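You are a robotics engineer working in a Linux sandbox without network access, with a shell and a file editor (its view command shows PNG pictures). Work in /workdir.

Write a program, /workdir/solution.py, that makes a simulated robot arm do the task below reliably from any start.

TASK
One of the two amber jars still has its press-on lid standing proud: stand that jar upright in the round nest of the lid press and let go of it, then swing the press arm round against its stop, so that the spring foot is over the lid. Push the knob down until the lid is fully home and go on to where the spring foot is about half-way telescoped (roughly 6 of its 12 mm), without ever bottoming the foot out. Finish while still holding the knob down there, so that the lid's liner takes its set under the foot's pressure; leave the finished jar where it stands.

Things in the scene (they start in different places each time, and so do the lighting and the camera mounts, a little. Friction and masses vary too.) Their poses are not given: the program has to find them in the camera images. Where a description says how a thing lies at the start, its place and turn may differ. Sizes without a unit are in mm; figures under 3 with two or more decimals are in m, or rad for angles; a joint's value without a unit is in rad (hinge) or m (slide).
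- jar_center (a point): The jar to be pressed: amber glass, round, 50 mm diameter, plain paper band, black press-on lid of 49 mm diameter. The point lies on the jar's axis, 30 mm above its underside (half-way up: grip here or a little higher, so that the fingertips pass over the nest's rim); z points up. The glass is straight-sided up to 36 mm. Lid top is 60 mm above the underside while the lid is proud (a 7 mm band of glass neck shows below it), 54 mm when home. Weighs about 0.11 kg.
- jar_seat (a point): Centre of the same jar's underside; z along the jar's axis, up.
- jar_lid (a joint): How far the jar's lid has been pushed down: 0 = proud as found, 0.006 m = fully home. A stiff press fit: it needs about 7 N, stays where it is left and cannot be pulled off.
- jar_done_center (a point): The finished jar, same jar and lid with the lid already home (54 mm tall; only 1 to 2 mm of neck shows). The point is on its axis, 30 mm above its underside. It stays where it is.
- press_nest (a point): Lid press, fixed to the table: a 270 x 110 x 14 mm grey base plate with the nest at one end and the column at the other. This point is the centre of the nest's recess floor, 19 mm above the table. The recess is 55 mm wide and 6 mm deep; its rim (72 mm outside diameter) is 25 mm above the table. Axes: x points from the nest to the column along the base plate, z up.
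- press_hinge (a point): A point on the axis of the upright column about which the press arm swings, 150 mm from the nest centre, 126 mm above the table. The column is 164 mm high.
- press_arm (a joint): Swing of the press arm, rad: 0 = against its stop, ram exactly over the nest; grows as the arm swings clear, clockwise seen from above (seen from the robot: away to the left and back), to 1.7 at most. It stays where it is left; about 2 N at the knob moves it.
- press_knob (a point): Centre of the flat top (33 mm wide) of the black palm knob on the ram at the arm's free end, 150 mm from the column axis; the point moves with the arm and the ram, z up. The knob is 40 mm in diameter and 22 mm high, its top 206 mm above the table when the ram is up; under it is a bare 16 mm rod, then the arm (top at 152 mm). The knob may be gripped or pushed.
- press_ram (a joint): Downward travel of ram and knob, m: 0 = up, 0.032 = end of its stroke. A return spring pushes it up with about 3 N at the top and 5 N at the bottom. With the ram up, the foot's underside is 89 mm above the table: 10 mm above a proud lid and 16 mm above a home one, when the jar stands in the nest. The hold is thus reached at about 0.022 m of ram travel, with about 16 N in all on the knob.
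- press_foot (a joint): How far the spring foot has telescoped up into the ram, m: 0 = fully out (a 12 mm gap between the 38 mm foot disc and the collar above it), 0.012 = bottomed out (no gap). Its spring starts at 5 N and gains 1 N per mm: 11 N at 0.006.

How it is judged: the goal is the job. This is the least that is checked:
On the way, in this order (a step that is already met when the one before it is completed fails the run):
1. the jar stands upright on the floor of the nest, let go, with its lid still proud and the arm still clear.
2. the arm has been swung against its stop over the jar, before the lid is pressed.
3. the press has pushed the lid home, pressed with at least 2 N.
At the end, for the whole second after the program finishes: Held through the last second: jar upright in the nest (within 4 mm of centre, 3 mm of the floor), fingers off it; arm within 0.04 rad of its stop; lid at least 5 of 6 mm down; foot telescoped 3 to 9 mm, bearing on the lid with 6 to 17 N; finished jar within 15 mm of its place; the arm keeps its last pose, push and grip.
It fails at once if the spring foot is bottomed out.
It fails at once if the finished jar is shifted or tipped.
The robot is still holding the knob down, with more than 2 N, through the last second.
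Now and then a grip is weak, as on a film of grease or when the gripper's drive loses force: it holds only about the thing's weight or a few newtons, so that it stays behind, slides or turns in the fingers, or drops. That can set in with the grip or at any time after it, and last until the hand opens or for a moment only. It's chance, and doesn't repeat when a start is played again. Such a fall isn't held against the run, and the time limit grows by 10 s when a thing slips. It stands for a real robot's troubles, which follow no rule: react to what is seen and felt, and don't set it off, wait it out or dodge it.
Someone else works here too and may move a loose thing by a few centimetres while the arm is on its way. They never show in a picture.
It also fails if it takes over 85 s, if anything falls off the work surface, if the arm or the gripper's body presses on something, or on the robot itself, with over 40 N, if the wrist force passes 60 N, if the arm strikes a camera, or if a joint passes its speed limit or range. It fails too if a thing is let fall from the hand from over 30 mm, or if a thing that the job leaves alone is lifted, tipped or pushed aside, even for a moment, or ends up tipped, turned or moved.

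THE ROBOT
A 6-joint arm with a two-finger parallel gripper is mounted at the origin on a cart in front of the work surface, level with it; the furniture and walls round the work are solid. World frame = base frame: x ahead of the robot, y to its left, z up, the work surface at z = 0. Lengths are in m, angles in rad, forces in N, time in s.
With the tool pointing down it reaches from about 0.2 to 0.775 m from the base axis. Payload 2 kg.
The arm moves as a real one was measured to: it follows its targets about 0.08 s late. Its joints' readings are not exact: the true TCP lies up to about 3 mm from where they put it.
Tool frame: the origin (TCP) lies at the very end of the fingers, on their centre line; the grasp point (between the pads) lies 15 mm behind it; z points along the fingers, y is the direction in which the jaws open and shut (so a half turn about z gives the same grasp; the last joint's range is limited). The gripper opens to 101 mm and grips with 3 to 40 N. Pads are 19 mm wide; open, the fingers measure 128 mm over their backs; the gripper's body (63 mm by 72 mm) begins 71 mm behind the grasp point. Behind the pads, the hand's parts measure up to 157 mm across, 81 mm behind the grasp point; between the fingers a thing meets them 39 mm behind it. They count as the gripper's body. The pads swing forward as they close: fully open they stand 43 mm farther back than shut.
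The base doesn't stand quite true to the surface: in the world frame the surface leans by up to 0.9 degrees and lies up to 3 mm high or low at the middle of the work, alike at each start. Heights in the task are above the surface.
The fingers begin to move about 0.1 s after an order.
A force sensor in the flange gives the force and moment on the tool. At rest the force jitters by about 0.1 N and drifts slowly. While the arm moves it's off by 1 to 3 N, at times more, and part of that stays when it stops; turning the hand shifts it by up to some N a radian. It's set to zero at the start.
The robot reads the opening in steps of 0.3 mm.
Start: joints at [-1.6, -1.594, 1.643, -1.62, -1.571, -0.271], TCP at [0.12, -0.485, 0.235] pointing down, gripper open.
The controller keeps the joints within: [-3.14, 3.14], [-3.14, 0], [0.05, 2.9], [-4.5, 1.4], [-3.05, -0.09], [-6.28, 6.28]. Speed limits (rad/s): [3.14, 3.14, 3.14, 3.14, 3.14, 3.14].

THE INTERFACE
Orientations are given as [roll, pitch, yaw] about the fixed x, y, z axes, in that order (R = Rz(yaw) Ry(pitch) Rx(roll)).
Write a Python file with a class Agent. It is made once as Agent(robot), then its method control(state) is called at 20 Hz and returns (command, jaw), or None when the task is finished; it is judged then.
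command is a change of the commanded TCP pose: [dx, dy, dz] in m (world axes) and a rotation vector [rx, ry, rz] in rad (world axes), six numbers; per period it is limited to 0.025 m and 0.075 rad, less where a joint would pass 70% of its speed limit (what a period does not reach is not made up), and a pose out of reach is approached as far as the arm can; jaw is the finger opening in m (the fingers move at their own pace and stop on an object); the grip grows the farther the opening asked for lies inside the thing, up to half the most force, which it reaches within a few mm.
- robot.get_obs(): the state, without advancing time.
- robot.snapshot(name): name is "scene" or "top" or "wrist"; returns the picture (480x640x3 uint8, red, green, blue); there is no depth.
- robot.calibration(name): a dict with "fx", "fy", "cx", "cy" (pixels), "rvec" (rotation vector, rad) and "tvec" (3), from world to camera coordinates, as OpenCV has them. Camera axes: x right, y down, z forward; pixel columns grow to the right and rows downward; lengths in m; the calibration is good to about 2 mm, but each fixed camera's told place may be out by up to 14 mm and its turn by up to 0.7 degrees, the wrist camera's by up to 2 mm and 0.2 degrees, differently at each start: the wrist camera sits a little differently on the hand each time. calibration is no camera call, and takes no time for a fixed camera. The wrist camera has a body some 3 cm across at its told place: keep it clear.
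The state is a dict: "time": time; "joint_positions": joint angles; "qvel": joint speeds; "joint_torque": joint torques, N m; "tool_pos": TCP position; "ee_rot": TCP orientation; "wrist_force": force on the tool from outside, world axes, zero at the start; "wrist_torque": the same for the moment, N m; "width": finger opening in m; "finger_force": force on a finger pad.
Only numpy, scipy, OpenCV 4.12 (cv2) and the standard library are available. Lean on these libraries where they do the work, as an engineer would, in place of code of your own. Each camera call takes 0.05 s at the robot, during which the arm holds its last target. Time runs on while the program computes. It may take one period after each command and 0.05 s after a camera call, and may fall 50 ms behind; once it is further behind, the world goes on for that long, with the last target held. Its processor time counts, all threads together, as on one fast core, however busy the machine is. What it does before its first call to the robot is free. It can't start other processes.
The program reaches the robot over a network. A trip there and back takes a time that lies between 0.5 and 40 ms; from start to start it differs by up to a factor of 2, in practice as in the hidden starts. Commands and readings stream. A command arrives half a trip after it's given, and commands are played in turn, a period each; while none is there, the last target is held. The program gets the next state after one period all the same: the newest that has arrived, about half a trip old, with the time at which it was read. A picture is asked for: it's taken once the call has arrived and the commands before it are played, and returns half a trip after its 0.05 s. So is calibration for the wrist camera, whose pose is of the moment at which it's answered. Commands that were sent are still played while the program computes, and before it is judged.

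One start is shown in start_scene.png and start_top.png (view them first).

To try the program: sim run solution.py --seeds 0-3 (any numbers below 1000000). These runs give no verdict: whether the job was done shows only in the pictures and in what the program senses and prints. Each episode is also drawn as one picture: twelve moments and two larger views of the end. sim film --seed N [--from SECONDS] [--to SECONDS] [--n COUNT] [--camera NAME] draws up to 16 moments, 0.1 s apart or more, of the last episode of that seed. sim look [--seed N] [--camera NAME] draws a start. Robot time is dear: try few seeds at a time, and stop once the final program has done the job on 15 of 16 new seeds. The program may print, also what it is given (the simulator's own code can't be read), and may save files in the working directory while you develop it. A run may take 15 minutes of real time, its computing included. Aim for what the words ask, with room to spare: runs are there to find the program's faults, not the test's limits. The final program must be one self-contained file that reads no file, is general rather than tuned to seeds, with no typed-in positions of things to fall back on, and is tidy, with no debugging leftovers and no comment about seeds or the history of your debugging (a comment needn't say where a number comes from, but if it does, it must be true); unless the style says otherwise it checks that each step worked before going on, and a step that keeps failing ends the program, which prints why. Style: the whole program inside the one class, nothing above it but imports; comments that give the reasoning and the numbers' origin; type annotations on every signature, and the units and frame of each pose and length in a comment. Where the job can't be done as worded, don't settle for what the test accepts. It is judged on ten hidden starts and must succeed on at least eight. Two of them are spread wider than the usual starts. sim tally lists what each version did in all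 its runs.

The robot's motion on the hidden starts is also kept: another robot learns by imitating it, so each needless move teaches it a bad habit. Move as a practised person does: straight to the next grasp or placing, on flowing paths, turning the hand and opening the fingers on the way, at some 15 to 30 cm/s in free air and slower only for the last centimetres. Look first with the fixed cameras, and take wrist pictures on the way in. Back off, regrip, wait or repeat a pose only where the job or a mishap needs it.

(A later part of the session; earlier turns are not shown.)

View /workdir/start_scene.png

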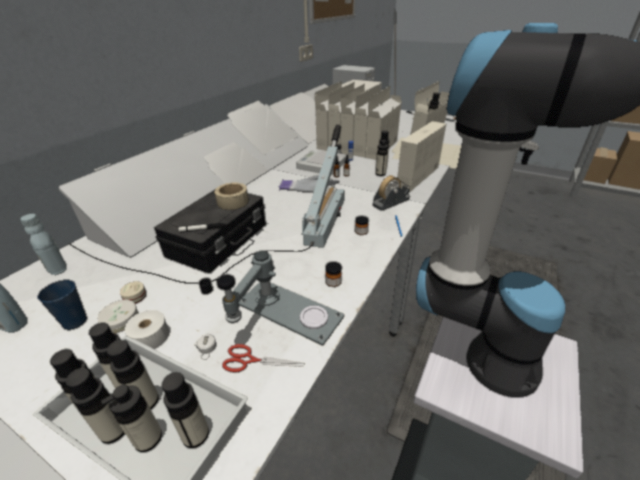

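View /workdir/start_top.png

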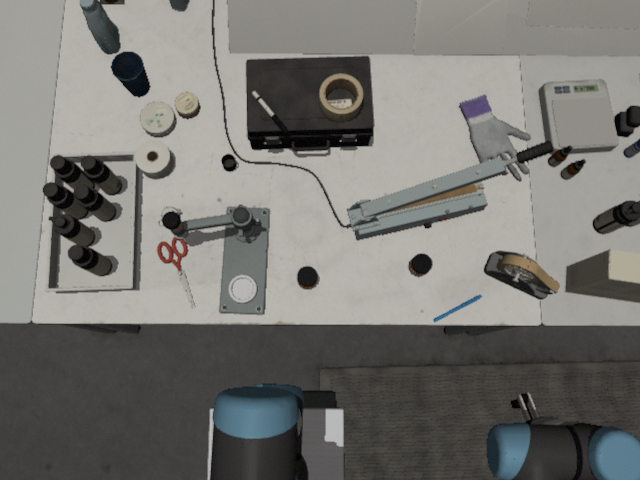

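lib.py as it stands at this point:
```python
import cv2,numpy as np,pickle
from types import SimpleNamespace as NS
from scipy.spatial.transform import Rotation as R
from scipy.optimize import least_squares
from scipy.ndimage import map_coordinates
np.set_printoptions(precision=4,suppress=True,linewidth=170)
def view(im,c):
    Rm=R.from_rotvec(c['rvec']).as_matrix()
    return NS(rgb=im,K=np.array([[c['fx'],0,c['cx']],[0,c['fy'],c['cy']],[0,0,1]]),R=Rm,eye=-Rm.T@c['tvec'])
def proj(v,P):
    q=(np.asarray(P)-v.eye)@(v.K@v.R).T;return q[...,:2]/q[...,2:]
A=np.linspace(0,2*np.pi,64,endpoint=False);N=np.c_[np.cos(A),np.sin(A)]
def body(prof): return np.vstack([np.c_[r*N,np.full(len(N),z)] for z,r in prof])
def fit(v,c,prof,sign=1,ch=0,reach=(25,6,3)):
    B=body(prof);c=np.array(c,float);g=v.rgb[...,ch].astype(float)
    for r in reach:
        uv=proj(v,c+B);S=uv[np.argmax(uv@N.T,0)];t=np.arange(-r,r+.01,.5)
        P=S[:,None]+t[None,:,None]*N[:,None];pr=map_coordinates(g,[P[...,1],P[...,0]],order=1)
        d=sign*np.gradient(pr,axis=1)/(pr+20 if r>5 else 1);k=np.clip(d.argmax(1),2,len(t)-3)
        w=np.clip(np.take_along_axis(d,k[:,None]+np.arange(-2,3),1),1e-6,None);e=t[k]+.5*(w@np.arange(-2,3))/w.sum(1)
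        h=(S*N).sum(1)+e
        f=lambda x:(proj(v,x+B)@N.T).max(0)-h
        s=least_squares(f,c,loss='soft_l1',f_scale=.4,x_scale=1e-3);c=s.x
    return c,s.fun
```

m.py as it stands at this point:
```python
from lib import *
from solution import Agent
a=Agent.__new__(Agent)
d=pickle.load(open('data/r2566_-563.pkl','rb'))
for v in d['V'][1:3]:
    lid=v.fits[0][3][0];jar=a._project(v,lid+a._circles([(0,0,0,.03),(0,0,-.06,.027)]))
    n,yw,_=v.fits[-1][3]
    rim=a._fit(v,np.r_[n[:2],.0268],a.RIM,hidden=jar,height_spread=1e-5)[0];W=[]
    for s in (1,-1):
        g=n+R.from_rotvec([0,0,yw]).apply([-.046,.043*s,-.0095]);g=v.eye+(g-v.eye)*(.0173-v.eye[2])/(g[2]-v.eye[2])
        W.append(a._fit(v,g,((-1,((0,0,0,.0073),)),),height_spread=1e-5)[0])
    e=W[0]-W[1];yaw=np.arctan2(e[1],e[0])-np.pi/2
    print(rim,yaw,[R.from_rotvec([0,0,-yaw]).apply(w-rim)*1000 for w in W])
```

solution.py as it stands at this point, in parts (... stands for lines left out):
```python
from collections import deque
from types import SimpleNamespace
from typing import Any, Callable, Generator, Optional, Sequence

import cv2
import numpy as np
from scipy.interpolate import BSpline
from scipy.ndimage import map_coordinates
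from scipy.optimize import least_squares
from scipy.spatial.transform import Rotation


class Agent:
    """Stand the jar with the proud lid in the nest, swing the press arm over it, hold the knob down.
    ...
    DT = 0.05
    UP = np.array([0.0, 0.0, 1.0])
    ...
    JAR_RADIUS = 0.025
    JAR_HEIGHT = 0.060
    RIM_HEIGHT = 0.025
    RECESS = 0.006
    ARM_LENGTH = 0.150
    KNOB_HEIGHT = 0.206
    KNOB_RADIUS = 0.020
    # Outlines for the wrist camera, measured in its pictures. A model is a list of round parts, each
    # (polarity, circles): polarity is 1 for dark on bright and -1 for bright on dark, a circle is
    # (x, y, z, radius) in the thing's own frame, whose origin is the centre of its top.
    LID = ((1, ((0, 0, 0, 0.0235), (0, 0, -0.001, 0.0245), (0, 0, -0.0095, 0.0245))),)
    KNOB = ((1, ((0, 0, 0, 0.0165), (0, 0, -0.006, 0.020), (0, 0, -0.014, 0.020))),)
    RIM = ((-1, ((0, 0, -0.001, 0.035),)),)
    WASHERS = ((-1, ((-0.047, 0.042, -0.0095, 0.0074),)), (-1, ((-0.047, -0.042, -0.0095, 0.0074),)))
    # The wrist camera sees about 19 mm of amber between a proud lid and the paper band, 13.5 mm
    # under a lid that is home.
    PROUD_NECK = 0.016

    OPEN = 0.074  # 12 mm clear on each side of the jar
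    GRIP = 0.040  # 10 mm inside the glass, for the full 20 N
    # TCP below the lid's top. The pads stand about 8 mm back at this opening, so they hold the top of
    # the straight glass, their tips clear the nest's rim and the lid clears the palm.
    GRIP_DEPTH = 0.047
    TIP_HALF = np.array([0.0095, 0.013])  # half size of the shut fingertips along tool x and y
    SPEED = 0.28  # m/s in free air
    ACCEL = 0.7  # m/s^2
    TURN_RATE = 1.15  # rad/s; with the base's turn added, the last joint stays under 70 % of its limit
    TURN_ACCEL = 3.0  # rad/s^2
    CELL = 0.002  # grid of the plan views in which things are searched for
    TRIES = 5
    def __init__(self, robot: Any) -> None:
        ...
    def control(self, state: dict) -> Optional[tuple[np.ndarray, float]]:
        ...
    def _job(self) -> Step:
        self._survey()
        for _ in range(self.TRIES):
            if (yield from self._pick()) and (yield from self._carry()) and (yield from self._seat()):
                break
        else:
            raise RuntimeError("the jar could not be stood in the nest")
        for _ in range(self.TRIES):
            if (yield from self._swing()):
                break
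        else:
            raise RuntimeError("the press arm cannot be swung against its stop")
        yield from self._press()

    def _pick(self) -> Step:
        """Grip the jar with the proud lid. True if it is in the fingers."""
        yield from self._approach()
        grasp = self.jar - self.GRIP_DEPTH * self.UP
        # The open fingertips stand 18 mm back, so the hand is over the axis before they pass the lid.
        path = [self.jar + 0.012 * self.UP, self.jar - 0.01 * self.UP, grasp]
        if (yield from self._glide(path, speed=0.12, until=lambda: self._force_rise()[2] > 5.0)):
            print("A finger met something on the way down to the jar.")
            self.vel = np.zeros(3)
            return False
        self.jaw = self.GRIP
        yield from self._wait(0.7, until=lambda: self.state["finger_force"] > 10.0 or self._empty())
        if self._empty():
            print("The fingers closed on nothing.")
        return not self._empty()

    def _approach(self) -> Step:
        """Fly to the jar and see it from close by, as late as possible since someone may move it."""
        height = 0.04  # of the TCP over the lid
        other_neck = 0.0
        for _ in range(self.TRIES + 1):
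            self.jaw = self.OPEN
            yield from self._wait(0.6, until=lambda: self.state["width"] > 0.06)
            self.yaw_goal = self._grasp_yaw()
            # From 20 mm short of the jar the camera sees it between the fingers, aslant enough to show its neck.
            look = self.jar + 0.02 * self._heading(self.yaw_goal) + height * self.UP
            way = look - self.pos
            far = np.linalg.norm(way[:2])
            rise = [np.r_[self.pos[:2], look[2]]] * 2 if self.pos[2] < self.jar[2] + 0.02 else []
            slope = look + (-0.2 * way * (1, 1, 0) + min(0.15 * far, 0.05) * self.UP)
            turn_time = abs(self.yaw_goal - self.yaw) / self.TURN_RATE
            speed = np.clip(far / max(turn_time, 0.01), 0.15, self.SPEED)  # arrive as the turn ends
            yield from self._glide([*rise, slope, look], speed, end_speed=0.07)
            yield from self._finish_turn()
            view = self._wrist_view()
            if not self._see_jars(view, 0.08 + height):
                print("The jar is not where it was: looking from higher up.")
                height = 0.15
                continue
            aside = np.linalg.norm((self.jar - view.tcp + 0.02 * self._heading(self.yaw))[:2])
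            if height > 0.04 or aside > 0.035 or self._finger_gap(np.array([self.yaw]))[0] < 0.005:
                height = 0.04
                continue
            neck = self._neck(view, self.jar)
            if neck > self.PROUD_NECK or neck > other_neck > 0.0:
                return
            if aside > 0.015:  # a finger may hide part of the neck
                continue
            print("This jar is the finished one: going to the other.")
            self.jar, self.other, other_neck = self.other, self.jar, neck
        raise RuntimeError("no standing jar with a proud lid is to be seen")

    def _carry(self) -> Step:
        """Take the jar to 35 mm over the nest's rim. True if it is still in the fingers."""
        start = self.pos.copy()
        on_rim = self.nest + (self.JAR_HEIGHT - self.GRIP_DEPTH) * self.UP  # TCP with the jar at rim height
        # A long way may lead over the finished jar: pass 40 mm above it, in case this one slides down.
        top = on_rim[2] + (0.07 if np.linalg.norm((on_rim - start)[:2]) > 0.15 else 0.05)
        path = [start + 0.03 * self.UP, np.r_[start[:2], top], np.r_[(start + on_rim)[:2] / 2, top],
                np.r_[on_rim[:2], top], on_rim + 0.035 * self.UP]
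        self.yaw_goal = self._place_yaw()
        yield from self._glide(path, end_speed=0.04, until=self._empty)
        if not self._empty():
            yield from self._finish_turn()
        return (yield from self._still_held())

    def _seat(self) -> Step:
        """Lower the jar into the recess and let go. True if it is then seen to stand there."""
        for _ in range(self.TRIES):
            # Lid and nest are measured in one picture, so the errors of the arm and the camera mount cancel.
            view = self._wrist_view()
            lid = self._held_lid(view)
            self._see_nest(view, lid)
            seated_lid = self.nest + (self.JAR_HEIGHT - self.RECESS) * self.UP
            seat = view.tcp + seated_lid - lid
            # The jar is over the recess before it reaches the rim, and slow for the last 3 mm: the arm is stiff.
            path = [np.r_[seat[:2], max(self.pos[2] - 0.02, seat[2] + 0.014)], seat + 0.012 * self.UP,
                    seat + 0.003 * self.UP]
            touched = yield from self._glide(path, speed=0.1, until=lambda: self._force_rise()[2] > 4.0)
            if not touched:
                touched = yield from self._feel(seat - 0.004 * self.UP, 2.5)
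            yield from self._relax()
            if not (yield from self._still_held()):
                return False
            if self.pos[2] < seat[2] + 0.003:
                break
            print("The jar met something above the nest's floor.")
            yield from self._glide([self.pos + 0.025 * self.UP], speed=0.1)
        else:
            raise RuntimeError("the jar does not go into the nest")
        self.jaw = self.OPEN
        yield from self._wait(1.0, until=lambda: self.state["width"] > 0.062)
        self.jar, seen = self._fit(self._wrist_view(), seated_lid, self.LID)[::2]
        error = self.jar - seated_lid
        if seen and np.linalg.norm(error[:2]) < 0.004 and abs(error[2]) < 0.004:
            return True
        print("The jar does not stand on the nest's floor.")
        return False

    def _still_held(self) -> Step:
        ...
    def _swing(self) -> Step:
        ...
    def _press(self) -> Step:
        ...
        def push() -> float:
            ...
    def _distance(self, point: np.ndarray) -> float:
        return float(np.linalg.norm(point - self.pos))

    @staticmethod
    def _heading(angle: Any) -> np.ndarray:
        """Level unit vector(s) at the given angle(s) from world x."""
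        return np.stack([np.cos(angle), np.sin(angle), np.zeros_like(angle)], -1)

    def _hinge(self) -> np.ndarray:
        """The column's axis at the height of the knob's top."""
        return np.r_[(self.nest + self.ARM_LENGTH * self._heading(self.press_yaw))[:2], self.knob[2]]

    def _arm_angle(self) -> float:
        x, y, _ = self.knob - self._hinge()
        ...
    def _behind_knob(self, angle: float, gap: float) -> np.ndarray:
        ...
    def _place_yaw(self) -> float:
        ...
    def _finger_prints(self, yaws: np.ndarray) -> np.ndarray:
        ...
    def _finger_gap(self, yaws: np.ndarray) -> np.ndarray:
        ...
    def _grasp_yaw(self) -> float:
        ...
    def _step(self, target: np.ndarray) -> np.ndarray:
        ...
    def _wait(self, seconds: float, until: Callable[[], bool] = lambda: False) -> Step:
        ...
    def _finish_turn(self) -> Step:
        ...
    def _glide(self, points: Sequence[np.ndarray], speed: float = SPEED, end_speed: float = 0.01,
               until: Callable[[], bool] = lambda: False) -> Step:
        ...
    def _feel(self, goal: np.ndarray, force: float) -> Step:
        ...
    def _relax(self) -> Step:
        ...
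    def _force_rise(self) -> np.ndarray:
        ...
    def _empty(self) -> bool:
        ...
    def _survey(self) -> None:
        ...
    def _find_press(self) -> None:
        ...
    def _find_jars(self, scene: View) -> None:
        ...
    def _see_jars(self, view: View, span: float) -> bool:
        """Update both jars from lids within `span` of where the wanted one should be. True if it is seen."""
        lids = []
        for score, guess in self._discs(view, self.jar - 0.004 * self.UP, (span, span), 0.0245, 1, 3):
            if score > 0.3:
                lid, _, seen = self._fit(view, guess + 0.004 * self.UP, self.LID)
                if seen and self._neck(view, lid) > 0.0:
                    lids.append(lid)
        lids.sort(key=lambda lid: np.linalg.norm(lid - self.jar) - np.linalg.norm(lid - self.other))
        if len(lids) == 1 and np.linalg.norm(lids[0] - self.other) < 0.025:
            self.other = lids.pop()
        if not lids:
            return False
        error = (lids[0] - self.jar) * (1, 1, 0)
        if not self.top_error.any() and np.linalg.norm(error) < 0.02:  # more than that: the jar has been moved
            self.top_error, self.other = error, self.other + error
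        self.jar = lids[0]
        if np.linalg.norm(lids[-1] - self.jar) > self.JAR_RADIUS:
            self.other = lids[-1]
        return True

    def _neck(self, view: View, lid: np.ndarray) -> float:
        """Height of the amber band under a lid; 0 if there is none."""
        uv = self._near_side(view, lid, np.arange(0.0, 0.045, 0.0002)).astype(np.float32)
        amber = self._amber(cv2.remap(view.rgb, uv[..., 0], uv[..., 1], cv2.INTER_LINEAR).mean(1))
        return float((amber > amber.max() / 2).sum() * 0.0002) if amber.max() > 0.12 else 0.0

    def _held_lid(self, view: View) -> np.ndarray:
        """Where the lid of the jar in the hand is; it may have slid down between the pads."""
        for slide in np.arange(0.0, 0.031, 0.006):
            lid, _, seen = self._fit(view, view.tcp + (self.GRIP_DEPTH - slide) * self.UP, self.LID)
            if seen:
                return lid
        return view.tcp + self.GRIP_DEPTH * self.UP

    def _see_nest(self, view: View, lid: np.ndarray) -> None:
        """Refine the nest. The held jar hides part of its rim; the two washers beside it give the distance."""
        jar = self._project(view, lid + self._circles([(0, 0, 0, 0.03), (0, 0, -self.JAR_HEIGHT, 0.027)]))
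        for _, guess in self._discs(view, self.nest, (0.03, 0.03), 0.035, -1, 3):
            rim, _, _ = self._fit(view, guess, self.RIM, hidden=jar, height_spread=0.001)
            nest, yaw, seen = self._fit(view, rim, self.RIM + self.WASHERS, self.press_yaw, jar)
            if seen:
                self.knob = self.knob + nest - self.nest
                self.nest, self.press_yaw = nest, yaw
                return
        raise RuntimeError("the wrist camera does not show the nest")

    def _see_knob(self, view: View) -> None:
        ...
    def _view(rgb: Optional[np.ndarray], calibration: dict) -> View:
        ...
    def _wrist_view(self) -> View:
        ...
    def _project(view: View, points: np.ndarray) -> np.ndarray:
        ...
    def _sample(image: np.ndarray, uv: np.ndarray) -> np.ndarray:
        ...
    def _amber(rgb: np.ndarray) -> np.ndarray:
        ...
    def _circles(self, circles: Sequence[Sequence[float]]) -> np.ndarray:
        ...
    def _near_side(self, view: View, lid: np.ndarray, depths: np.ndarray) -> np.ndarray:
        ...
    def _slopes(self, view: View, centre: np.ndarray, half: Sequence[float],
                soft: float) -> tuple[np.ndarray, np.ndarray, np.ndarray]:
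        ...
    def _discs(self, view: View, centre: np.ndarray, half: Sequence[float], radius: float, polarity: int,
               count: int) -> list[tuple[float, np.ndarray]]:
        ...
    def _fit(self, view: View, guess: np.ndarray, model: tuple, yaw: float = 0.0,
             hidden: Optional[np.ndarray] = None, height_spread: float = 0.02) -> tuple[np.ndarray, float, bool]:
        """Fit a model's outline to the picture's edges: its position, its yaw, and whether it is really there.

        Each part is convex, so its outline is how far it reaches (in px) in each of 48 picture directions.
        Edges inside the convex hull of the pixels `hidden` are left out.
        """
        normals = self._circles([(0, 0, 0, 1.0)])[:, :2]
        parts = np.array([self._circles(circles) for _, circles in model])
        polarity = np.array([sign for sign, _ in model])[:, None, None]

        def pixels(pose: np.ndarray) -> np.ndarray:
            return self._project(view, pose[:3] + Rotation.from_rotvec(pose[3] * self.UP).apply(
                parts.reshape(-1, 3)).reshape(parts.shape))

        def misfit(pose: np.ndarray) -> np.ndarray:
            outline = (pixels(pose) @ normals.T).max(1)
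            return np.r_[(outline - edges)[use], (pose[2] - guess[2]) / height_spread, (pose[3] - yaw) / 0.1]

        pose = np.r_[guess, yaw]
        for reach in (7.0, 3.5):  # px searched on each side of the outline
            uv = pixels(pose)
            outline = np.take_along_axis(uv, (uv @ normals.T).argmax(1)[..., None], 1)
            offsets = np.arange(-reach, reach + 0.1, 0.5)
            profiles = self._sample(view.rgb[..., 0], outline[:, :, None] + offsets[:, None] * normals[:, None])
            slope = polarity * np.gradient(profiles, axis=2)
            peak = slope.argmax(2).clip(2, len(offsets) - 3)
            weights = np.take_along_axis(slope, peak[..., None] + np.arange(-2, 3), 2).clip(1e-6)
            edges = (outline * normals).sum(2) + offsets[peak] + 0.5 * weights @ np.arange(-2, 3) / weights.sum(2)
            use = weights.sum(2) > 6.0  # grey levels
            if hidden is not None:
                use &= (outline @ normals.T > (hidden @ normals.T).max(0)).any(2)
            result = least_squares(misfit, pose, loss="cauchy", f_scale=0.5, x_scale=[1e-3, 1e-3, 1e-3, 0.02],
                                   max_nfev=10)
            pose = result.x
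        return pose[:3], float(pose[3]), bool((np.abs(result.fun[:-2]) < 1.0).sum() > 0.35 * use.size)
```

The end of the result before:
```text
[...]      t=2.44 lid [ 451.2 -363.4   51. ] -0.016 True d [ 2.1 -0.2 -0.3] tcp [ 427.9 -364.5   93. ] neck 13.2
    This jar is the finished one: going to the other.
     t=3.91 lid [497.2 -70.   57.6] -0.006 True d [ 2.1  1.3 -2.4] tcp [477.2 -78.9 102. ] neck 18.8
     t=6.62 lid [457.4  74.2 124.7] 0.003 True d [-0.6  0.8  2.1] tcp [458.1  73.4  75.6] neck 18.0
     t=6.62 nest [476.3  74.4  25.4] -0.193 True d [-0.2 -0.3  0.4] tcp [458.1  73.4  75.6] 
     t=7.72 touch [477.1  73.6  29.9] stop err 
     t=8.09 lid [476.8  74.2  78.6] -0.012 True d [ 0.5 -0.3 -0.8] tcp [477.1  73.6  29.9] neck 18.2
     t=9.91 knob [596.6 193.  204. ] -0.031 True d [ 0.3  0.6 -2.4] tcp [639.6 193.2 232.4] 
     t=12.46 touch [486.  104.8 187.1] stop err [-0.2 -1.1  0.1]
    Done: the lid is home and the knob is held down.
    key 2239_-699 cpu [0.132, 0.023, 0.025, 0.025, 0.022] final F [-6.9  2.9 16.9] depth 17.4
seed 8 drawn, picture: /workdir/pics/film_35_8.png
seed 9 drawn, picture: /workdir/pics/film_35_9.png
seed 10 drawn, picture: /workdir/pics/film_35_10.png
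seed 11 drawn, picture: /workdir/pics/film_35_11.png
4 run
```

```bash
cd /workdir; cat > m.py <<'E'
from lib import *
ims=[]
for k in ('2505_-669','2272_-683','2540_-753','2239_-699'):
    d=pickle.load(open(f'data/r{k}.pkl','rb'));row=[]
    vs=[v for v in d['V'] if 'approach' in v.ph][-1:]+[v for v in d['V'] if 'approach' not in v.ph][:2]
    for v in vs:
        nm,g,md,(c,yw,ok)=v.fits[0];K=2.2;x0,y0=205,150
        im=cv2.warpAffine((255*(v.rgb[...,::-1]/255.)**.6).astype(np.uint8),np.array([[K,0,-K*x0],[0,K,-K*y0]]),(600,520),flags=cv2.INTER_CUBIC)
        B=np.vstack([np.c_[r*N+[x,y],np.full(len(N),z)] for x,y,z,r in md[0][1]]);uv=proj(v,c+B);S=uv[np.argmax(uv@N.T,0)]
        for p in S[::2]: cv2.circle(im,tuple(np.round((p-[x0,y0])*K).astype(int)),1,(0,200,0) if ok else (0,0,255),-1)
        row.append(im)
    ims.append(np.hstack(row))
cv2.imwrite('m.png',np.vstack(ims))
E
python3 m.py
```

View /workdir/m.png

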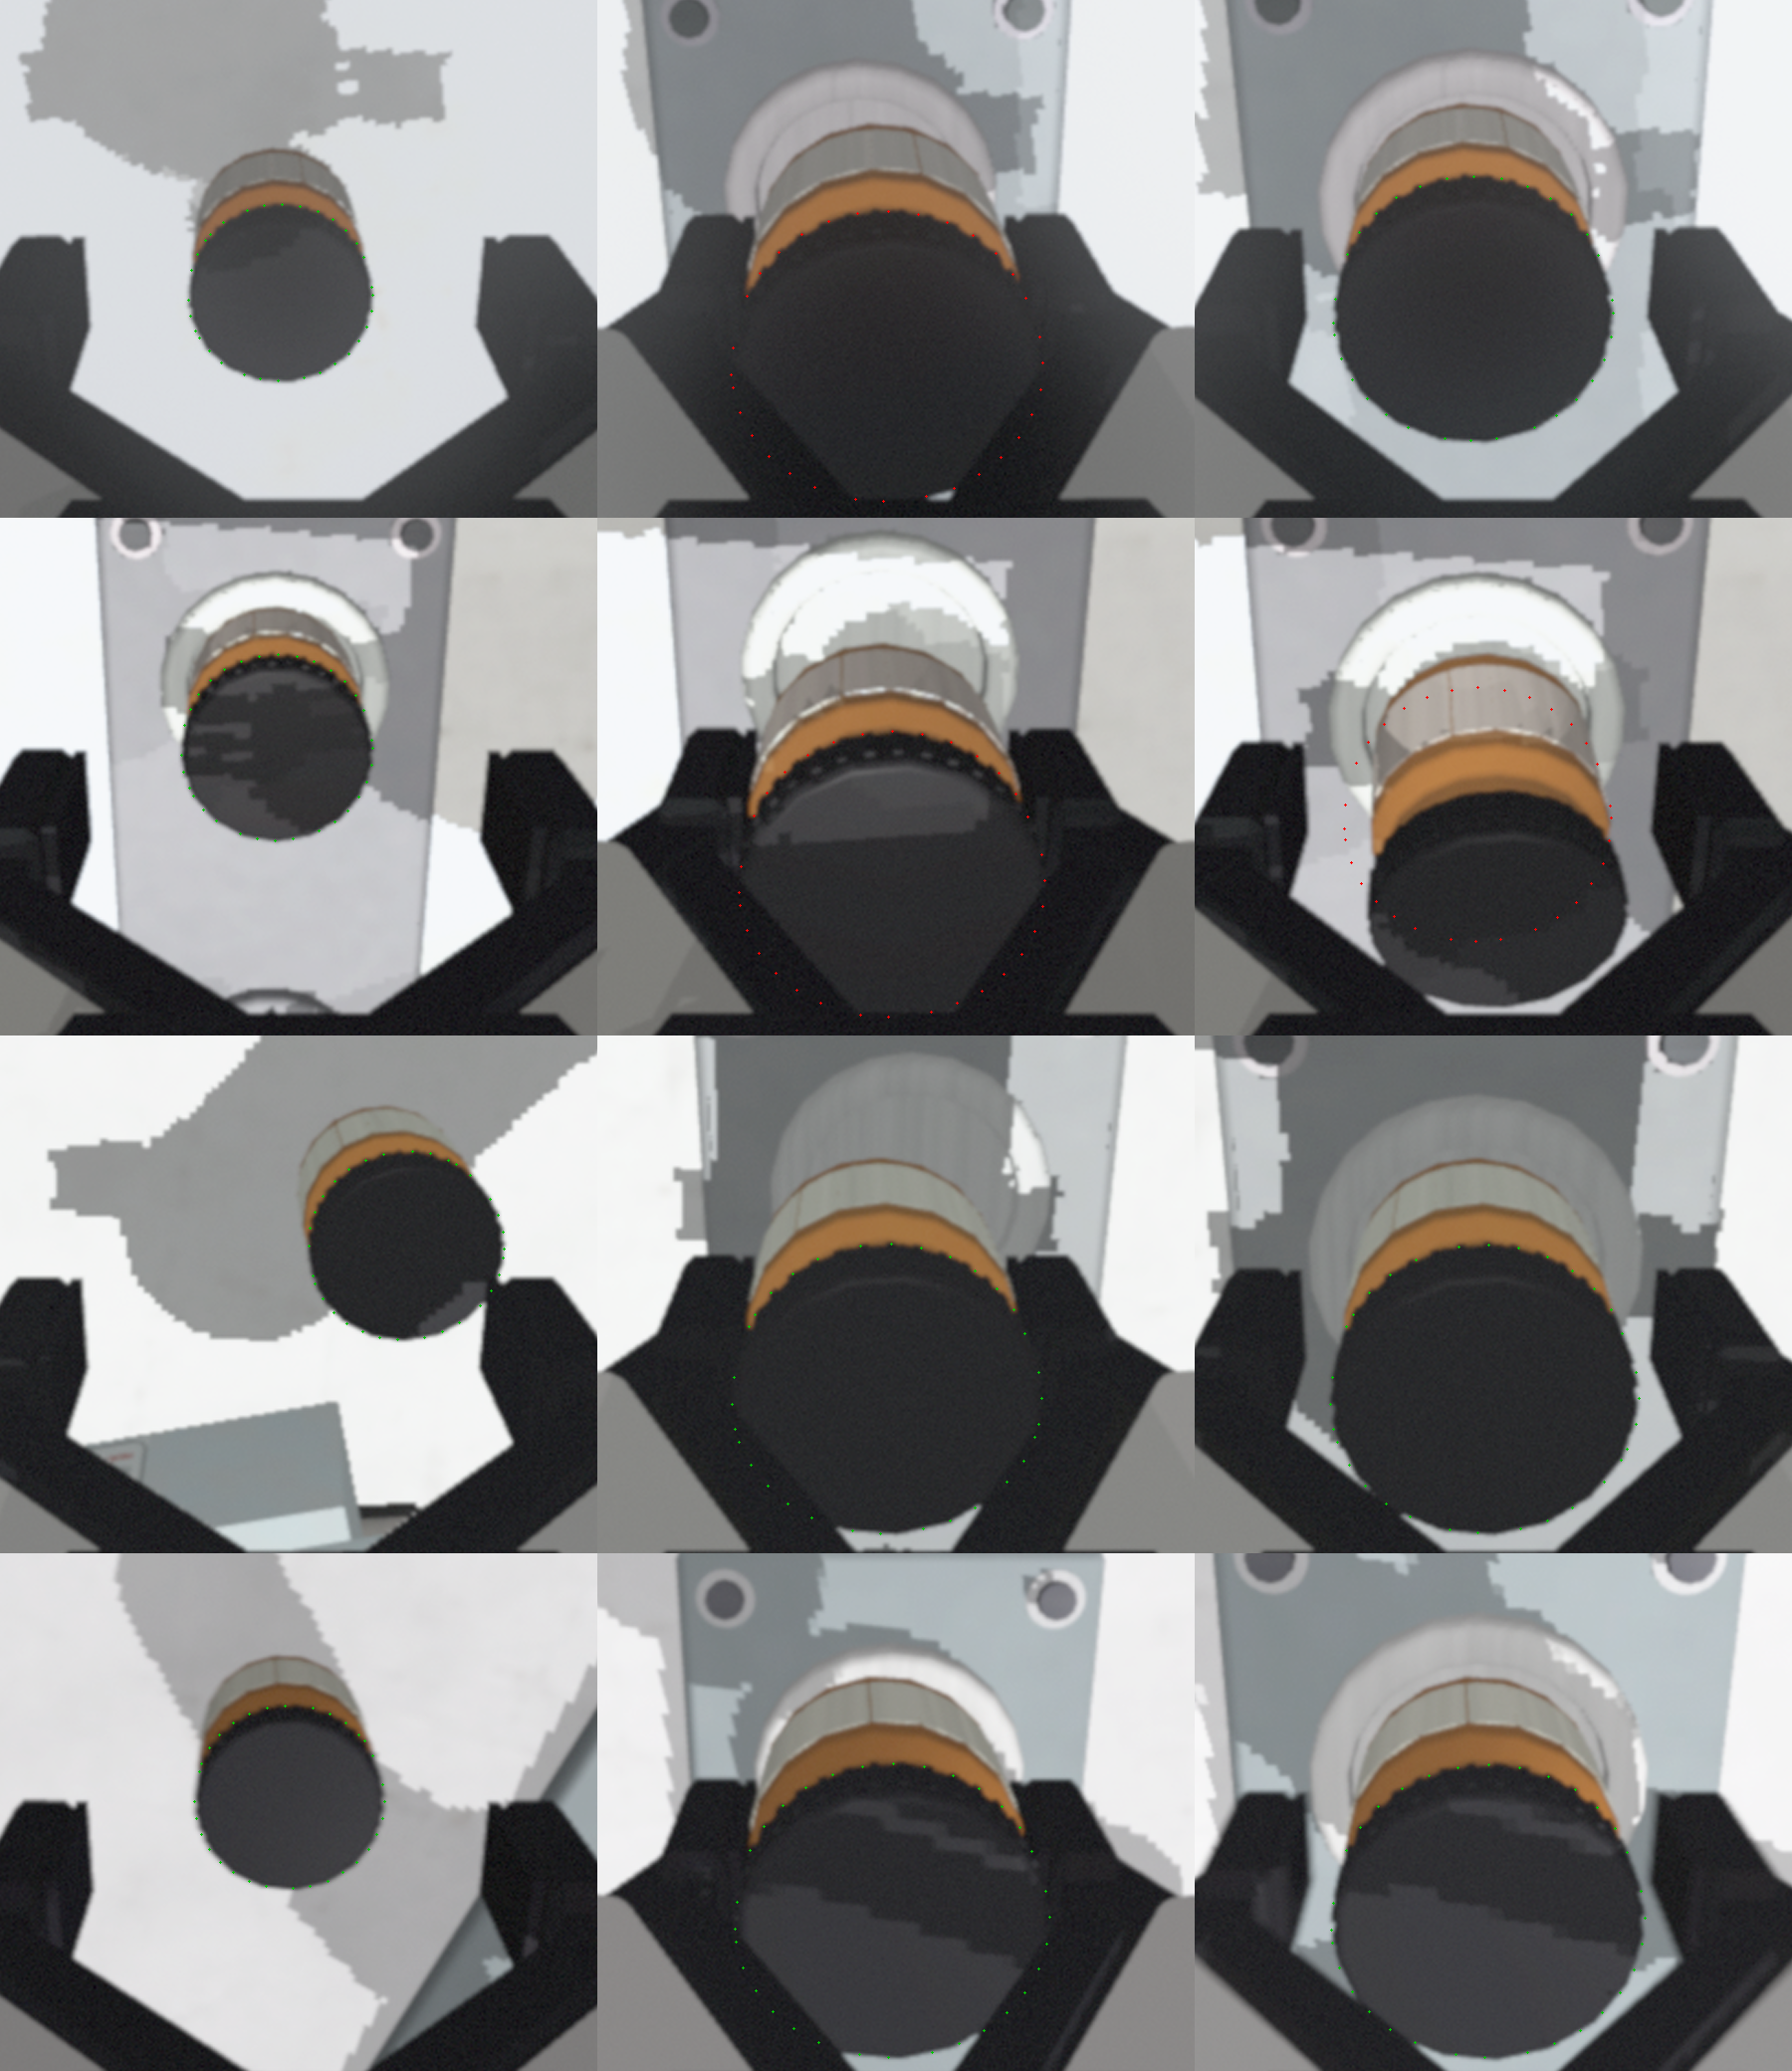

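```bash
cd /workdir; cat > m.py <<'E'
from lib import *
import glob
from solution import Agent
a=Agent.__new__(Agent);rows=[]
for f in glob.glob('data/r*.pkl'):
    d=pickle.load(open(f,'rb'))
    for v in d['V']:
        if 'approach' not in v.ph: continue
        for nm,g,md,(c,yw,ok) in v.fits:
            if not ok: continue
            z=np.arange(0,.045,.0002);uv=a._near_side(v,c,z).astype(np.float32);rgb=cv2.remap(v.rgb,uv[...,0],uv[...,1],cv2.INTER_LINEAR).mean(1)
            am=a._amber(rgb);i=np.nonzero(am>am.max()/2)[0];df=rgb[:,0]-rgb[:,2];j=np.nonzero(df>df.max()/2)[0]
            ang=np.degrees(np.arctan2(np.linalg.norm((v.eye-c)[:2])-.025,v.eye[2]-.04))
            rows.append((c[2]*1e3,ang,len(i)*.2,i[0]*.2,i[-1]*.2,len(j)*.2,j[-1]*.2,np.gradient(rgb[:,2],).__getitem__(slice(80,None)).argmax()*.2+16,am.max()))
print(np.array(sorted(rows)).round(1))
E
python3 m.py
```

```text
[[32.  25.6  4.4  3.8  8.   6.6  9.4 27.8  0.2]
 [50.5 10.7 14.   3.  16.8 12.2 17.6 44.8  0.5]
 [51.  19.3 13.2  6.6 19.6 12.6 20.4 19.8  0.5]
 [51.3 22.8 13.2  6.8 19.8 12.2 20.2 20.8  0.5]
 [51.4 20.2 13.6  6.6 20.  11.6 19.6 21.4  0.6]
 [51.5 19.5 14.2  6.  20.  10.4 18.4 21.2  0.6]
 [52.5 15.5 11.   7.  17.8 10.  17.4 21.4  0.3]
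 [52.6 12.3 13.6  4.2 17.6 12.4 18.2 19.4  0.5]
 [55.3 28.7 12.2  7.4 19.4  9.6 18.  20.2  0.6]
 [56.9 17.7 19.   6.4 25.2 17.4 25.2 26.4  0.6]
 [57.3 18.4 18.4  5.8 24.  16.  23.6 24.8  0.6]
 [57.3 21.4 16.6  7.6 24.  14.4 22.8 25.2  0.5]
 [57.6 18.3 18.8  6.8 25.4 18.  26.  26.4  0.5]
 [58.  18.1 18.6  6.4 24.8 16.4 24.2 26.   0.6]
 [58.  26.  18.6  7.8 26.2 16.6 25.6 26.4  0.6]
 [58.2 17.3 19.6  5.8 25.2 16.  23.8 26.8  0.6]
 [58.8 20.1 17.4  7.6 24.8 15.8 24.  27.   0.4]
 [58.9 18.2 17.4  7.  24.2 15.8 23.4 26.8  0.4]
 [59.2 17.7 19.2  6.4 25.4 16.6 24.4 27.   0.6]
 [59.2 20.5 19.2  6.6 25.6 15.6 23.8 25.8  0.6]
 [59.3 17.  18.2  6.4 24.4 16.8 24.6 26.6  0.5]
 [59.5 13.4 17.   6.6 23.4 15.6 22.8 26.4  0.3]
 [60.6 18.  18.8  6.2 24.8 16.  24.  26.6  0.6]
 [76.6 16.1 18.8  5.8 24.4 15.8 23.6 26.   0.6]]
```

```bash
cd /workdir; python3 - <<'E'
s=open('solution.py').read()
def rep(a,b):
    global s
    assert s.count(a)==1,(s.count(a),a)
    s=s.replace(a,b)
rep('''    # The wrist camera sees about 19 mm of amber between a proud lid and the paper band, 13.5 mm
    # under a lid that is home.
    PROUD_NECK = 0.016
''','''    # The wrist camera sees the amber end, at the paper band, about 25 mm below the top of a proud lid
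    # and about 19 mm below that of a lid that is home.
    PROUD_NECK = 0.022
''')
rep('''            if (yield from self._pick()) and (yield from self._carry()) and (yield from self._seat()):
                break
''','''            yield from self._approach()
            if self._seated():  # it slipped into place
                break
            if (yield from self._pick()) and (yield from self._carry()) and (yield from self._seat()):
                break
''')
a=s.index("    def _pick(self)");b=s.index("    def _approach(self)");c=s.index("    def _carry(self)")
s=s[:a]+s[b:c]+'''    def _pick(self) -> Step:
        """Go down round the jar and grip it. True if it is in the fingers."""
        # The open fingertips stand 18 mm back, so the hand is over the axis before they pass the lid.
        path = [self.jar + 0.012 * self.UP, self.jar - 0.01 * self.UP, self.jar - self.GRIP_DEPTH * self.UP]
        if (yield from self._glide(path, speed=0.12, until=lambda: self._force_rise()[2] > 5.0)):
            print("A finger met something on the way down to the jar.")
            self.vel = np.zeros(3)
            return False
        # The whole lid shows only while the fingers are open: note how it will sit in the hand (tool x and
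        # height over the TCP; the closing jaws centre it in tool y).
        self.jar, seen = self._lid_near(self._wrist_view(), self.jar)
        self.in_hand = np.array([(self.jar - self.pos) @ self._heading(self.yaw), (self.jar - self.pos)[2]])
        if not seen or abs(self.in_hand[0]) > 0.006:
            print("The jar is not between the pads.")
            return False
        self.jaw = self.GRIP
        yield from self._wait(0.7, until=lambda: self.state["finger_force"] > 10.0 or self._empty())
        if self._empty():
            print("The fingers closed on nothing.")
        return not self._empty()

'''+s[c:]
rep('''            seated_lid = self.nest + (self.JAR_HEIGHT - self.RECESS) * self.UP
            seat = view.tcp + seated_lid - lid
''','''            seat = view.tcp + self._seated_lid() - lid
''')
rep('''            touched = yield from self._glide(path, speed=0.1, until=lambda: self._force_rise()[2] > 4.0)
            if not touched:
                touched = yield from self._feel(seat - 0.004 * self.UP, 2.5)
''','''            if not (yield from self._glide(path, speed=0.1, until=lambda: self._force_rise()[2] > 4.0)):
                # In a weak grip the jar slides instead of pushing back, so go no more than 3 mm too far.
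                yield from self._feel(seat - 0.003 * self.UP, 2.5)
''')
rep('''        self.jar, seen = self._fit(self._wrist_view(), seated_lid, self.LID)[::2]
        error = self.jar - seated_lid
        if seen and np.linalg.norm(error[:2]) < 0.004 and abs(error[2]) < 0.004:
            return True
''','''        self.jar, seen = self._lid_near(self._wrist_view(), self._seated_lid())
        if seen and self._seated():
            return True
''')
rep('''    def _hinge(self)''','''    def _seated_lid(self) -> np.ndarray:
        """Where the proud lid's top is when the jar stands in the middle of the nest."""
        return self.nest + (self.JAR_HEIGHT - self.RECESS) * self.UP

    def _seated(self) -> bool:
        """The recess leaves the jar 2.5 mm of play; on the rim it would stand 6 mm higher, or lean."""
        error = self.jar - self._seated_lid()
        return bool(np.linalg.norm(error[:2]) < 0.0035 and -0.005 < error[2] < 0.002)

    def _hinge(self)''')
rep("if seen and self._neck(view, lid) > 0.0:","if seen and self._neck(view, lid) > 0.012:")
a=s.index("    def _neck(self");b=s.index("    def _see_nest(self")
s=s[:a]+'''    def _amber_run(self, view: View, lid: np.ndarray, depths: np.ndarray) -> np.ndarray:
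        """Those of the `depths` below a lid's top that belong to the first amber stretch of the jar's wall."""
        uv = self._near_side(view, lid, depths).astype(np.float32)
        amber = self._amber(cv2.remap(view.rgb, uv[..., 0], uv[..., 1], cv2.INTER_LINEAR).mean(1))
        return depths[label(amber > max(amber.max() / 2, 0.08))[0] == 1]

    def _neck(self, view: View, lid: np.ndarray) -> float:
        """How far below a lid's top the amber ends; 0 if there is none."""
        return float(self._amber_run(view, lid, np.arange(0.0, 0.04, 0.0002)).max(initial=0.0))

    def _lid_near(self, view: View, guess: np.ndarray) -> tuple[np.ndarray, bool]:
        """The lid within 15 mm of `guess`, and whether it was seen; if not, the guess."""
        for _, disc in self._discs(view, guess - 0.004 * self.UP, (0.015, 0.015), 0.0245, 1, 2):
            lid, _, seen = self._fit(view, disc + 0.004 * self.UP, self.LID)
            if seen and self._neck(view, lid) > 0.012:
                return lid, True
        return guess, False

    def _held_lid(self, view: View) -> np.ndarray:
        """The lid of the jar in the hand. Only its near edge shows, which tells how far it has slid down."""
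        lid = view.tcp + self.in_hand[0] * self._heading(self.yaw) + self.in_hand[1] * self.UP
        amber = self._amber_run(view, lid, np.arange(-0.005, 0.05, 0.0005))
        slide = amber[0] - 0.007 if len(amber) else 0.0  # the amber seems to begin 7 mm below the lid's top
        return self._fit(view, lid - slide * self.UP, self.LID, self.yaw, spread=(0.0001, 0.02, 0.02))[0]

'''+s[b:]
rep("import map_coordinates","import label, map_coordinates")
rep("hidden=jar, height_spread=0.001)","hidden=jar, spread=(1.0, 1.0, 0.001))")
rep('''hidden: Optional[np.ndarray] = None, height_spread: float = 0.02) -> tuple[np.ndarray, float, bool]:''','''hidden: Optional[np.ndarray] = None,
             spread: Sequence[float] = (1.0, 1.0, 0.02)) -> tuple[np.ndarray, float, bool]:''')
rep('''        Edges inside the convex hull of the pixels `hidden` are left out.
''','''        Edges inside the convex hull of the pixels `hidden` are left out. Straying from the guess by `spread`
        (along the model's own axes) costs as much as missing one edge by a pixel.
''')
rep('''            return np.r_[(outline - edges)[use], (pose[2] - guess[2]) / height_spread, (pose[3] - yaw) / 0.1]''','''            return np.r_[(outline - edges)[use], (pose[:3] - guess) @ axes / spread, (pose[3] - yaw) / 0.1]''')
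rep('''        polarity = np.array([sign for sign, _ in model])[:, None, None]
''','''        polarity = np.array([sign for sign, _ in model])[:, None, None]
        axes = Rotation.from_rotvec(yaw * self.UP).as_matrix()
''')
rep("result.fun[:-2]","result.fun[:-4]")
open('solution.py','w').write(s)
E
cat solution.py hook.py > dev.py; sim run dev.py --seeds 4-5;sim run dev.py --seeds 12-19
```

```text
seed 4: ran (15.12 s, 0.12 s of it while the program computed)
  peaks (forces smoothed over 0.04 s; joint_speed as a share of its limit): {'wrist_N': 17.16, 'joint_speed': 0.58}
  printed:
     t=2.52 lid [470.9 -93.6  57.2] -0.032 True d [ 0.9  0.4 -2.8] tcp [434.5 -88.9 102.7] neck 24.2
     t=3.63 lid [470.9 -93.5  57.6] -0.033 True d [-0.   0.1  0.4] tcp [470.7 -93.5  10.9] neck 25.0
     t=5.55 lid [491.6  82.  122.5] -3.345 False d [0.  0.1 0.8] tcp [491.6  82.   75.3] neck 25.0
     t=5.55 nest [500.4  77.1  24.4] -0.169 True d [ 0.3 -0.1 -0.5] tcp [491.6  82.   75.3] 
     t=6.65 touch [500.3  77.   29.9] stop err 
     t=7.01 lid [500.3  77.   77.1] -0.031 True d [ 1.9 -0.2 -1.3] tcp [500.3  77.   29.9] neck 25.2
     t=8.87 knob [641.8 201.  204.8] -0.023 True d [ 1.5 -0.1 -0.7] tcp [680.7 196.9 231. ] 
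     t=11.47 touch [509.7 108.4 187.9] stop err [ 0.1 -0.5  0.1]
    Done: the lid is home and the knob is held down.
    key 2505_-669 cpu [0.12, 0.025, 0.023] final F [-3.6  5.3 16.5] depth 18.3
seed 5: ran (17.12 s, 0.12 s of it while the program computed)
  peaks (forces smoothed over 0.04 s; joint_speed as a share of its limit): {'wrist_N': 17.11, 'joint_speed': 0.53}
  printed:
     t=2.07 lid [ 448.7 -343.4   50.5] 0.028 True d [ 2.7  0.6 -9.5] tcp [ 426.5 -276.1  103.3] neck 16.8
     t=2.07 lid [ 445.3 -261.9   57.3] -0.040 True d [ 1.3  2.1 -2.7] tcp [ 426.5 -276.1  103.3] neck 24.0
     t=3.08 lid [ 445.2 -262.1   57.7] -0.026 False d [1.8 1.8 0.5] tcp [ 445.2 -261.8   11.7] neck 22.2
     t=3.08 lid [ 480.7 -306.6   63. ] -0.012 False d [-2.6 -4.7  5.8] tcp [ 445.2 -261.8   11.7] neck 0.0
    The jar is not between the pads.
     t=4.09 lid [ 449.6 -342.5   50. ] -0.005 True d [ 2.2 -0.6 -7.2] tcp [ 436.6 -272.3   98.7] neck 16.2
     t=4.09 lid [ 446.3 -260.9   57. ] -0.035 True d [ 0.9  1.  -0.3] tcp [ 436.6 -272.3   98.7] neck 24.2
     t=5.16 lid [ 445.7 -261.5   58.1] -0.025 True d [1.4 1.4 1.1] tcp [ 446.1 -260.8   11.2] neck 24.8
     t=7.53 lid [474.9  60.3 124.7] -3.239 False d [ 0.1  0.7 -0.2] tcp [475.7  59.5  77.3] neck 24.4
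     t=7.53 nest [473.5  62.   25.2] -0.091 True d [-0.7  0.2  0.5] tcp [475.7  59.5  77.3] 
     t=8.68 touch [474.3  61.2  29.8] stop err 
     t=9.04 lid [473.3  61.7  77.8] 0.024 True d [ 3.8 -0.3 -1.5] tcp [474.3  61.2  29.8] neck 24.4
     t=10.86 knob [575.9 190.9 204.5] 0.002 True d [ 0.4  0.9 -1.7] tcp [617.4 197.2 231.5] 
     t=13.46 touch [480.1  93.7 187.6] stop err [ 0.1 -0.6  0.1]
    Done: the lid is home and the knob is held down.
    key 2272_-683 cpu [0.126, 0.029, 0.022, 0.027, 0.03] final F [-2.6 -2.  16.6] depth 18.3
seed 4 drawn, picture: /workdir/pics/film_37_4.png
seed 5 drawn, picture: /workdir/pics/film_37_5.png
2 run
seed 12: ran (15.03 s, 0.11 s of it while the program computed)
  peaks (forces smoothed over 0.04 s; joint_speed as a share of its limit): {'wrist_N': 17.29, 'joint_speed': 0.52}
  printed:
     t=2.01 lid [ 402.9 -300.3   58.8] -0.043 True d [ 0.9 -0.3 -1.2] tcp [ 379.  -294.8  103.4] neck 24.2
     t=3.02 lid [ 402.7 -299.7   60.4] -0.022 True d [-0.1  0.6  1.6] tcp [ 402.7 -300.1   13.3] neck 24.8
     t=5.54 lid [447.7  47.9 123.1] -3.271 True d [-0.  -0.1  0.9] tcp [447.7  47.9  74.6] neck 25.0
     t=5.54 nest [444.1  37.2  27.1] -0.132 True d [-0.2  0.   1.9] tcp [447.7  47.9  74.6] 
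     t=6.64 touch [444.   37.3  31.5] stop err 
     t=7.00 lid [444.1  37.1  79.7] -0.011 True d [ 2.  -0.2 -1.4] tcp [444.1  37.3  31.5] neck 24.8
     t=8.82 knob [566.9 165.  206.1] -0.001 True d [ 0.8 -0.3 -2. ] tcp [607.7 164.1 235.2] 
     t=11.27 touch [452.4  69.4 189.2] stop err [0.3 0.2 0.1]
    Done: the lid is home and the knob is held down.
    key 2276_-750 cpu [0.126, 0.03, 0.025] final F [-5.7  2.8 16.8] depth 20.4
seed 13: ran (16.17 s, 0.11 s of it while the program computed)
  peaks (forces smoothed over 0.04 s; joint_speed as a share of its limit): {'wrist_N': 17.57, 'joint_speed': 0.57}; upsets: ['jar was moved 32 mm at 2.0 s']
  printed:
     t=2.92 lid [533.6 -65.8  59.8] 0.007 True d [ 1.6  0.2 -0.2] tcp [541.7 -32.6 102.3] neck 24.2
     t=3.53 lid [534.3 -64.4  60.4] 0.030 True d [ 0.7 -0.7  0.6] tcp [517.3 -60.  102.1] neck 24.2
     t=4.56 lid [534.  -64.9  61.6] 0.015 True d [-0.3 -0.5  1.1] tcp [534.1 -64.4  15. ] neck 25.6
     t=6.53 lid [445.7 118.8 124.9] -3.241 True d [0.1 1.  0.7] tcp [445.9 117.7  77.1] neck 26.0
     t=6.53 nest [430.9 109.1  26.7] -0.099 True d [ 1.6 -0.2 -0.5] tcp [445.9 117.7  77.1] 
     t=7.62 touch [431.2 108.1  31.9] stop err 
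     t=7.99 lid [431.1 109.   79.7] 0.023 True d [ 0.1 -0.1 -1. ] tcp [431.2 108.1  31.9] neck 25.8
     t=9.81 knob [535.5 237.2 206.8] 0.001 True d [ 0.6  0.1 -0.9] tcp [579.1 242.9 233.4] 
     t=12.36 touch [437.7 140.1 189.9] stop err [-0.1 -1.3  0.1]
    Done: the lid is home and the knob is held down.
    key 2509_-795 cpu [0.124, 0.03, 0.026, 0.024] final F [-1.7  1.9 16.1] depth 21.3
seed 14: ran (15.35 s, 0.11 s of it while the program computed)
  peaks (forces smoothed over 0.04 s; joint_speed as a share of its limit): {'wrist_N': 16.77, 'joint_speed': 0.5}
  printed:
     t=2.12 lid [ 410.  -319.5   59.6] -0.036 True d [-0.   0.5 -0.4] tcp [ 385.1 -310.2  104.2] neck 24.2
     t=3.13 lid [ 410.6 -318.9   59.9] 0.009 True d [0.6 0.6 0.4] tcp [ 409.9 -319.3   14.1] neck 25.2
     t=5.75 lid [450.3  58.6 121.8] -2.991 True d [-0.1  0.6  0.7] tcp [449.7  57.9  74.7] neck 26.2
     t=5.75 nest [452.1  42.7  26.2] 0.140 True d [0.9 0.3 0.9] tcp [449.7  57.9  74.7] 
     t=6.80 touch [451.4  42.   32.4] stop err 
     t=7.17 lid [452.1  42.6  79. ] 0.007 True d [ 0.  -0.1 -1.1] tcp [451.4  42.   32.4] neck 26.2
     t=9.03 knob [550.2 205.1 205.8] -0.001 True d [ 0.2  0.3 -1.4] tcp [589.5 211.6 233.3] 
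     t=11.63 touch [451.3  75.7 188.8] stop err [ 0.2 -0.1  0.1]
    Done: the lid is home and the knob is held down.
    key 2259_-654 cpu [0.118, 0.024, 0.027] final F [-6.   1.9 15.7] depth 19.5
seed 15: ran (15.02 s, 0.12 s of it while the program computed)
  peaks (forces smoothed over 0.04 s; joint_speed as a share of its limit): {'wrist_N': 17.13, 'joint_speed': 0.6}
  printed:
     t=2.67 lid [437.1 -42.7  59. ] -0.041 True d [ 1.1 -0.7 -1. ] tcp [414.6 -32.7 101.3] neck 23.4
     t=3.73 lid [436.3 -42.8  60.7] -0.012 True d [-0.8 -0.1  1.7] tcp [437.  -42.6  13.1] neck 23.6
     t=5.69 lid [430.6 148.3 123.6] -3.332 True d [-0.4 -1.8  1.4] tcp [431.7 149.9  75.1] neck 24.6
     t=5.69 nest [431.5 139.1  25.7] -0.185 True d [-0.1 -0.1  0.7] tcp [431.7 149.9  75.1] 
     t=6.64 touch [432.7 140.8  31.5] stop err 
     t=7.01 lid [431.4 139.1  80.4] -0.022 True d [1.9 0.  0.7] tcp [432.7 140.8  31.6] neck 23.8
     t=8.87 knob [573.  261.3 206.5] -0.021 True d [-0.5  0.2 -0.1] tcp [615.7 255.6 232.1] 
     t=11.27 touch [442.  172.1 189.7] stop err [0.9 1.4 0.2]
    Done: the lid is home and the knob is held down.
    key 2352_-848 cpu [0.136, 0.022] final F [-5.6 -2.6 16.9] depth 20.5
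seed 16: ran (15.24 s, 0.1 s of it while the program computed)
  peaks (forces smoothed over 0.04 s; joint_speed as a share of its limit): {'wrist_N': 16.91, 'joint_speed': 0.52}; upsets: ['jar was moved 20 mm at 1.4 s']
  printed:
     t=2.31 lid [ 441.2 -228.5   60.4] -0.001 True d [ 1.2 -0.5  0.4] tcp [ 391.1 -235.4  102.5] neck 23.4
     t=2.31 lid [ 438.3 -125.5   55.6] -0.002 True d [ 4.3  2.5 -4.4] tcp [ 391.1 -235.4  102.5] neck 17.2
     t=3.48 lid [ 441.6 -228.1   60.9] 0.034 True d [-1.5  0.4  0.5] tcp [ 441.  -228.4   14.9] neck 24.8
     t=5.64 lid [492.   29.3 124.1] -3.200 True d [-0.  -0.4  1.2] tcp [491.6  29.7  76.8] neck 25.4
     t=5.64 nest [498.   40.9  27.3] -0.064 True d [ 0.7  0.6 -1.4] tcp [491.6  29.7  76.8] 
     t=6.64 touch [497.5  41.3  33.4] stop err 
     t=7.01 lid [497.7  41.   80.8] 0.026 True d [-0.3  0.1 -0.5] tcp [497.5  41.3  33.4] neck 25.0
     t=8.88 knob [625.8 179.5 207.9] -0.022 True d [-0.2  0.6 -0.4] tcp [664.8 178.9 234. ] 
     t=11.43 touch [504.1  73.6 191. ] stop err [0.3 0.3 0.1]
    Done: the lid is home and the knob is held down.
    key 2187_-733 cpu [0.113, 0.025, 0.022] final F [-8.9  4.3 16.3] depth 21.3
seed 17: ran (7.77 s, 0.16 s of it while the program computed)
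  peaks (forces smoothed over 0.04 s; joint_speed as a share of its limit): {'wrist_N': 3.76, 'joint_speed': 0.48}
  printed:
     t=2.32 lid [ 433.9 -342.4   59.4] -0.015 True d [ 1.9 -0.4 -0.6] tcp [ 396.8 -330.3  102.5] neck 25.6
     t=3.43 lid [ 434.4 -341.9   60.4] 0.034 True d [0.4 0.5 1. ] tcp [ 433.8 -342.2   13.7] neck 26.4
     t=6.41 lid [450.1 141.2 123.6] -3.205 True d [-0.  -0.3  1.3] tcp [449.7 141.6  75.8] neck 26.4
     t=6.41 nest [462.  205.2  16.4] -0.071 False d [ 2.3  1.2 -8.6] tcp [449.7 141.6  75.8] 
     t=6.41 nest [457.  140.9  28.3] -0.081 False d [-5.6  1.6  3.3] tcp [449.7 141.6  75.8] 
     t=6.41 nest [452.9  79.5  24.6] -0.065 False d [-4.2 -1.2 -0.3] tcp [449.7 141.6  75.8] 
    Gave up: the wrist camera does not show the nest.
    key 2434_-571 cpu [0.116, 0.031, 0.044] final F [ 2.9 -1.7 -1.4] depth 129.4
seed 18: ran (16.57 s, 0.11 s of it while the program computed)
  peaks (forces smoothed over 0.04 s; joint_speed as a share of its limit): {'wrist_N': 17.02, 'joint_speed': 0.48}; upsets: ['jar was moved 35 mm at 1.6 s']
  printed:
     t=2.40 lid [ 491.5 -401.1   60.3] 0.005 True d [-0.5  0.9  0.3] tcp [ 441.8 -399.   101.6] neck 26.0
     t=3.62 lid [ 491.2 -400.8   61.7] -0.008 True d [-0.3  0.3  1.5] tcp [ 491.4 -401.    14.1] neck 25.6
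     t=6.78 lid [437.4 132.  123.2] -3.313 True d [0.  0.2 0.4] tcp [437.7 131.8  74.8] neck 26.0
     t=6.78 nest [435.1 121.8  26.4] -0.173 True d [0.7 0.4 1.3] tcp [437.7 131.8  74.8] 
     t=7.73 touch [435.3 121.6  32.2] stop err 
     t=8.09 lid [435.  121.8  80.3] -0.014 True d [-0.1 -0.  -0.1] tcp [435.3 121.6  32.2] neck 26.2
     t=10.01 knob [596.1 245.9 206.7] -0.002 True d [ 0.9  0.  -0.7] tcp [633.9 235.9 232.1] 
     t=12.76 touch [444.2 152.8 189.8] stop err [-0.  -0.7  0.1]
    Done: the lid is home and the knob is held down.
    key 2240_-809 cpu [0.113, 0.024, 0.023] final F [-2.8  0.3 16.7] depth 20.6
seed 19: ran (15.77 s, 0.11 s of it while the program computed)
  peaks (forces smoothed over 0.04 s; joint_speed as a share of its limit): {'wrist_N': 16.66, 'joint_speed': 0.52}
  printed:
     t=2.41 lid [ 440.1 -168.9   49.9] -0.023 True d [  2.1   7.1 -10.1] tcp [ 481.6 -292.   101.6] neck 20.6
     t=2.41 lid [ 492.7 -313.8   57.6] -0.004 True d [ 0.7  0.2 -2.4] tcp [ 481.6 -292.   101.6] neck 24.0
     t=3.47 lid [ 492.  -313.7   60.1] -0.024 True d [-0.7  0.1  2.4] tcp [ 492.6 -313.7   11.7] neck 24.8
     t=6.38 lid [452.9 156.6 125.6] -3.313 True d [-0.2 -1.   0.4] tcp [453.8 157.5  76.3] neck 25.4
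     t=6.38 nest [444.5 141.2  25. ] -0.182 True d [ 0.9 -0.1 -0.1] tcp [453.8 157.5  76.3] 
     t=7.38 touch [445.4 142.1  29.9] stop err 
     t=7.74 lid [444.4 141.1  79.1] -0.029 True d [-0.1 -0.   0.1] tcp [445.4 142.1  29.9] neck 25.6
     t=9.56 knob [572.2 263.  205.1] 0.002 True d [-0.3 -0.1 -0.8] tcp [611.8 261.2 232. ] 
     t=12.06 touch [454.4 173.2 188.3] stop err [0.4 0.3 0.2]
    Done: the lid is home and the knob is held down.
    key 2362_-728 cpu [0.128, 0.031, 0.029] final F [-5.3 -1.4 15.5] depth 18.6
seed 12 drawn, picture: /workdir/pics/film_45_12.png
seed 13 drawn, picture: /workdir/pics/film_45_13.png
seed 14 drawn, picture: /workdir/pics/film_45_14.png
seed 15 drawn, picture: /workdir/pics/film_45_15.png
seed 16 drawn, picture: /workdir/pics/film_45_16.png
seed 17 drawn, picture: /workdir/pics/film_45_17.png
seed 18 drawn, picture: /workdir/pics/film_45_18.png
seed 19 drawn, picture: /workdir/pics/film_45_19.png
8 run
```

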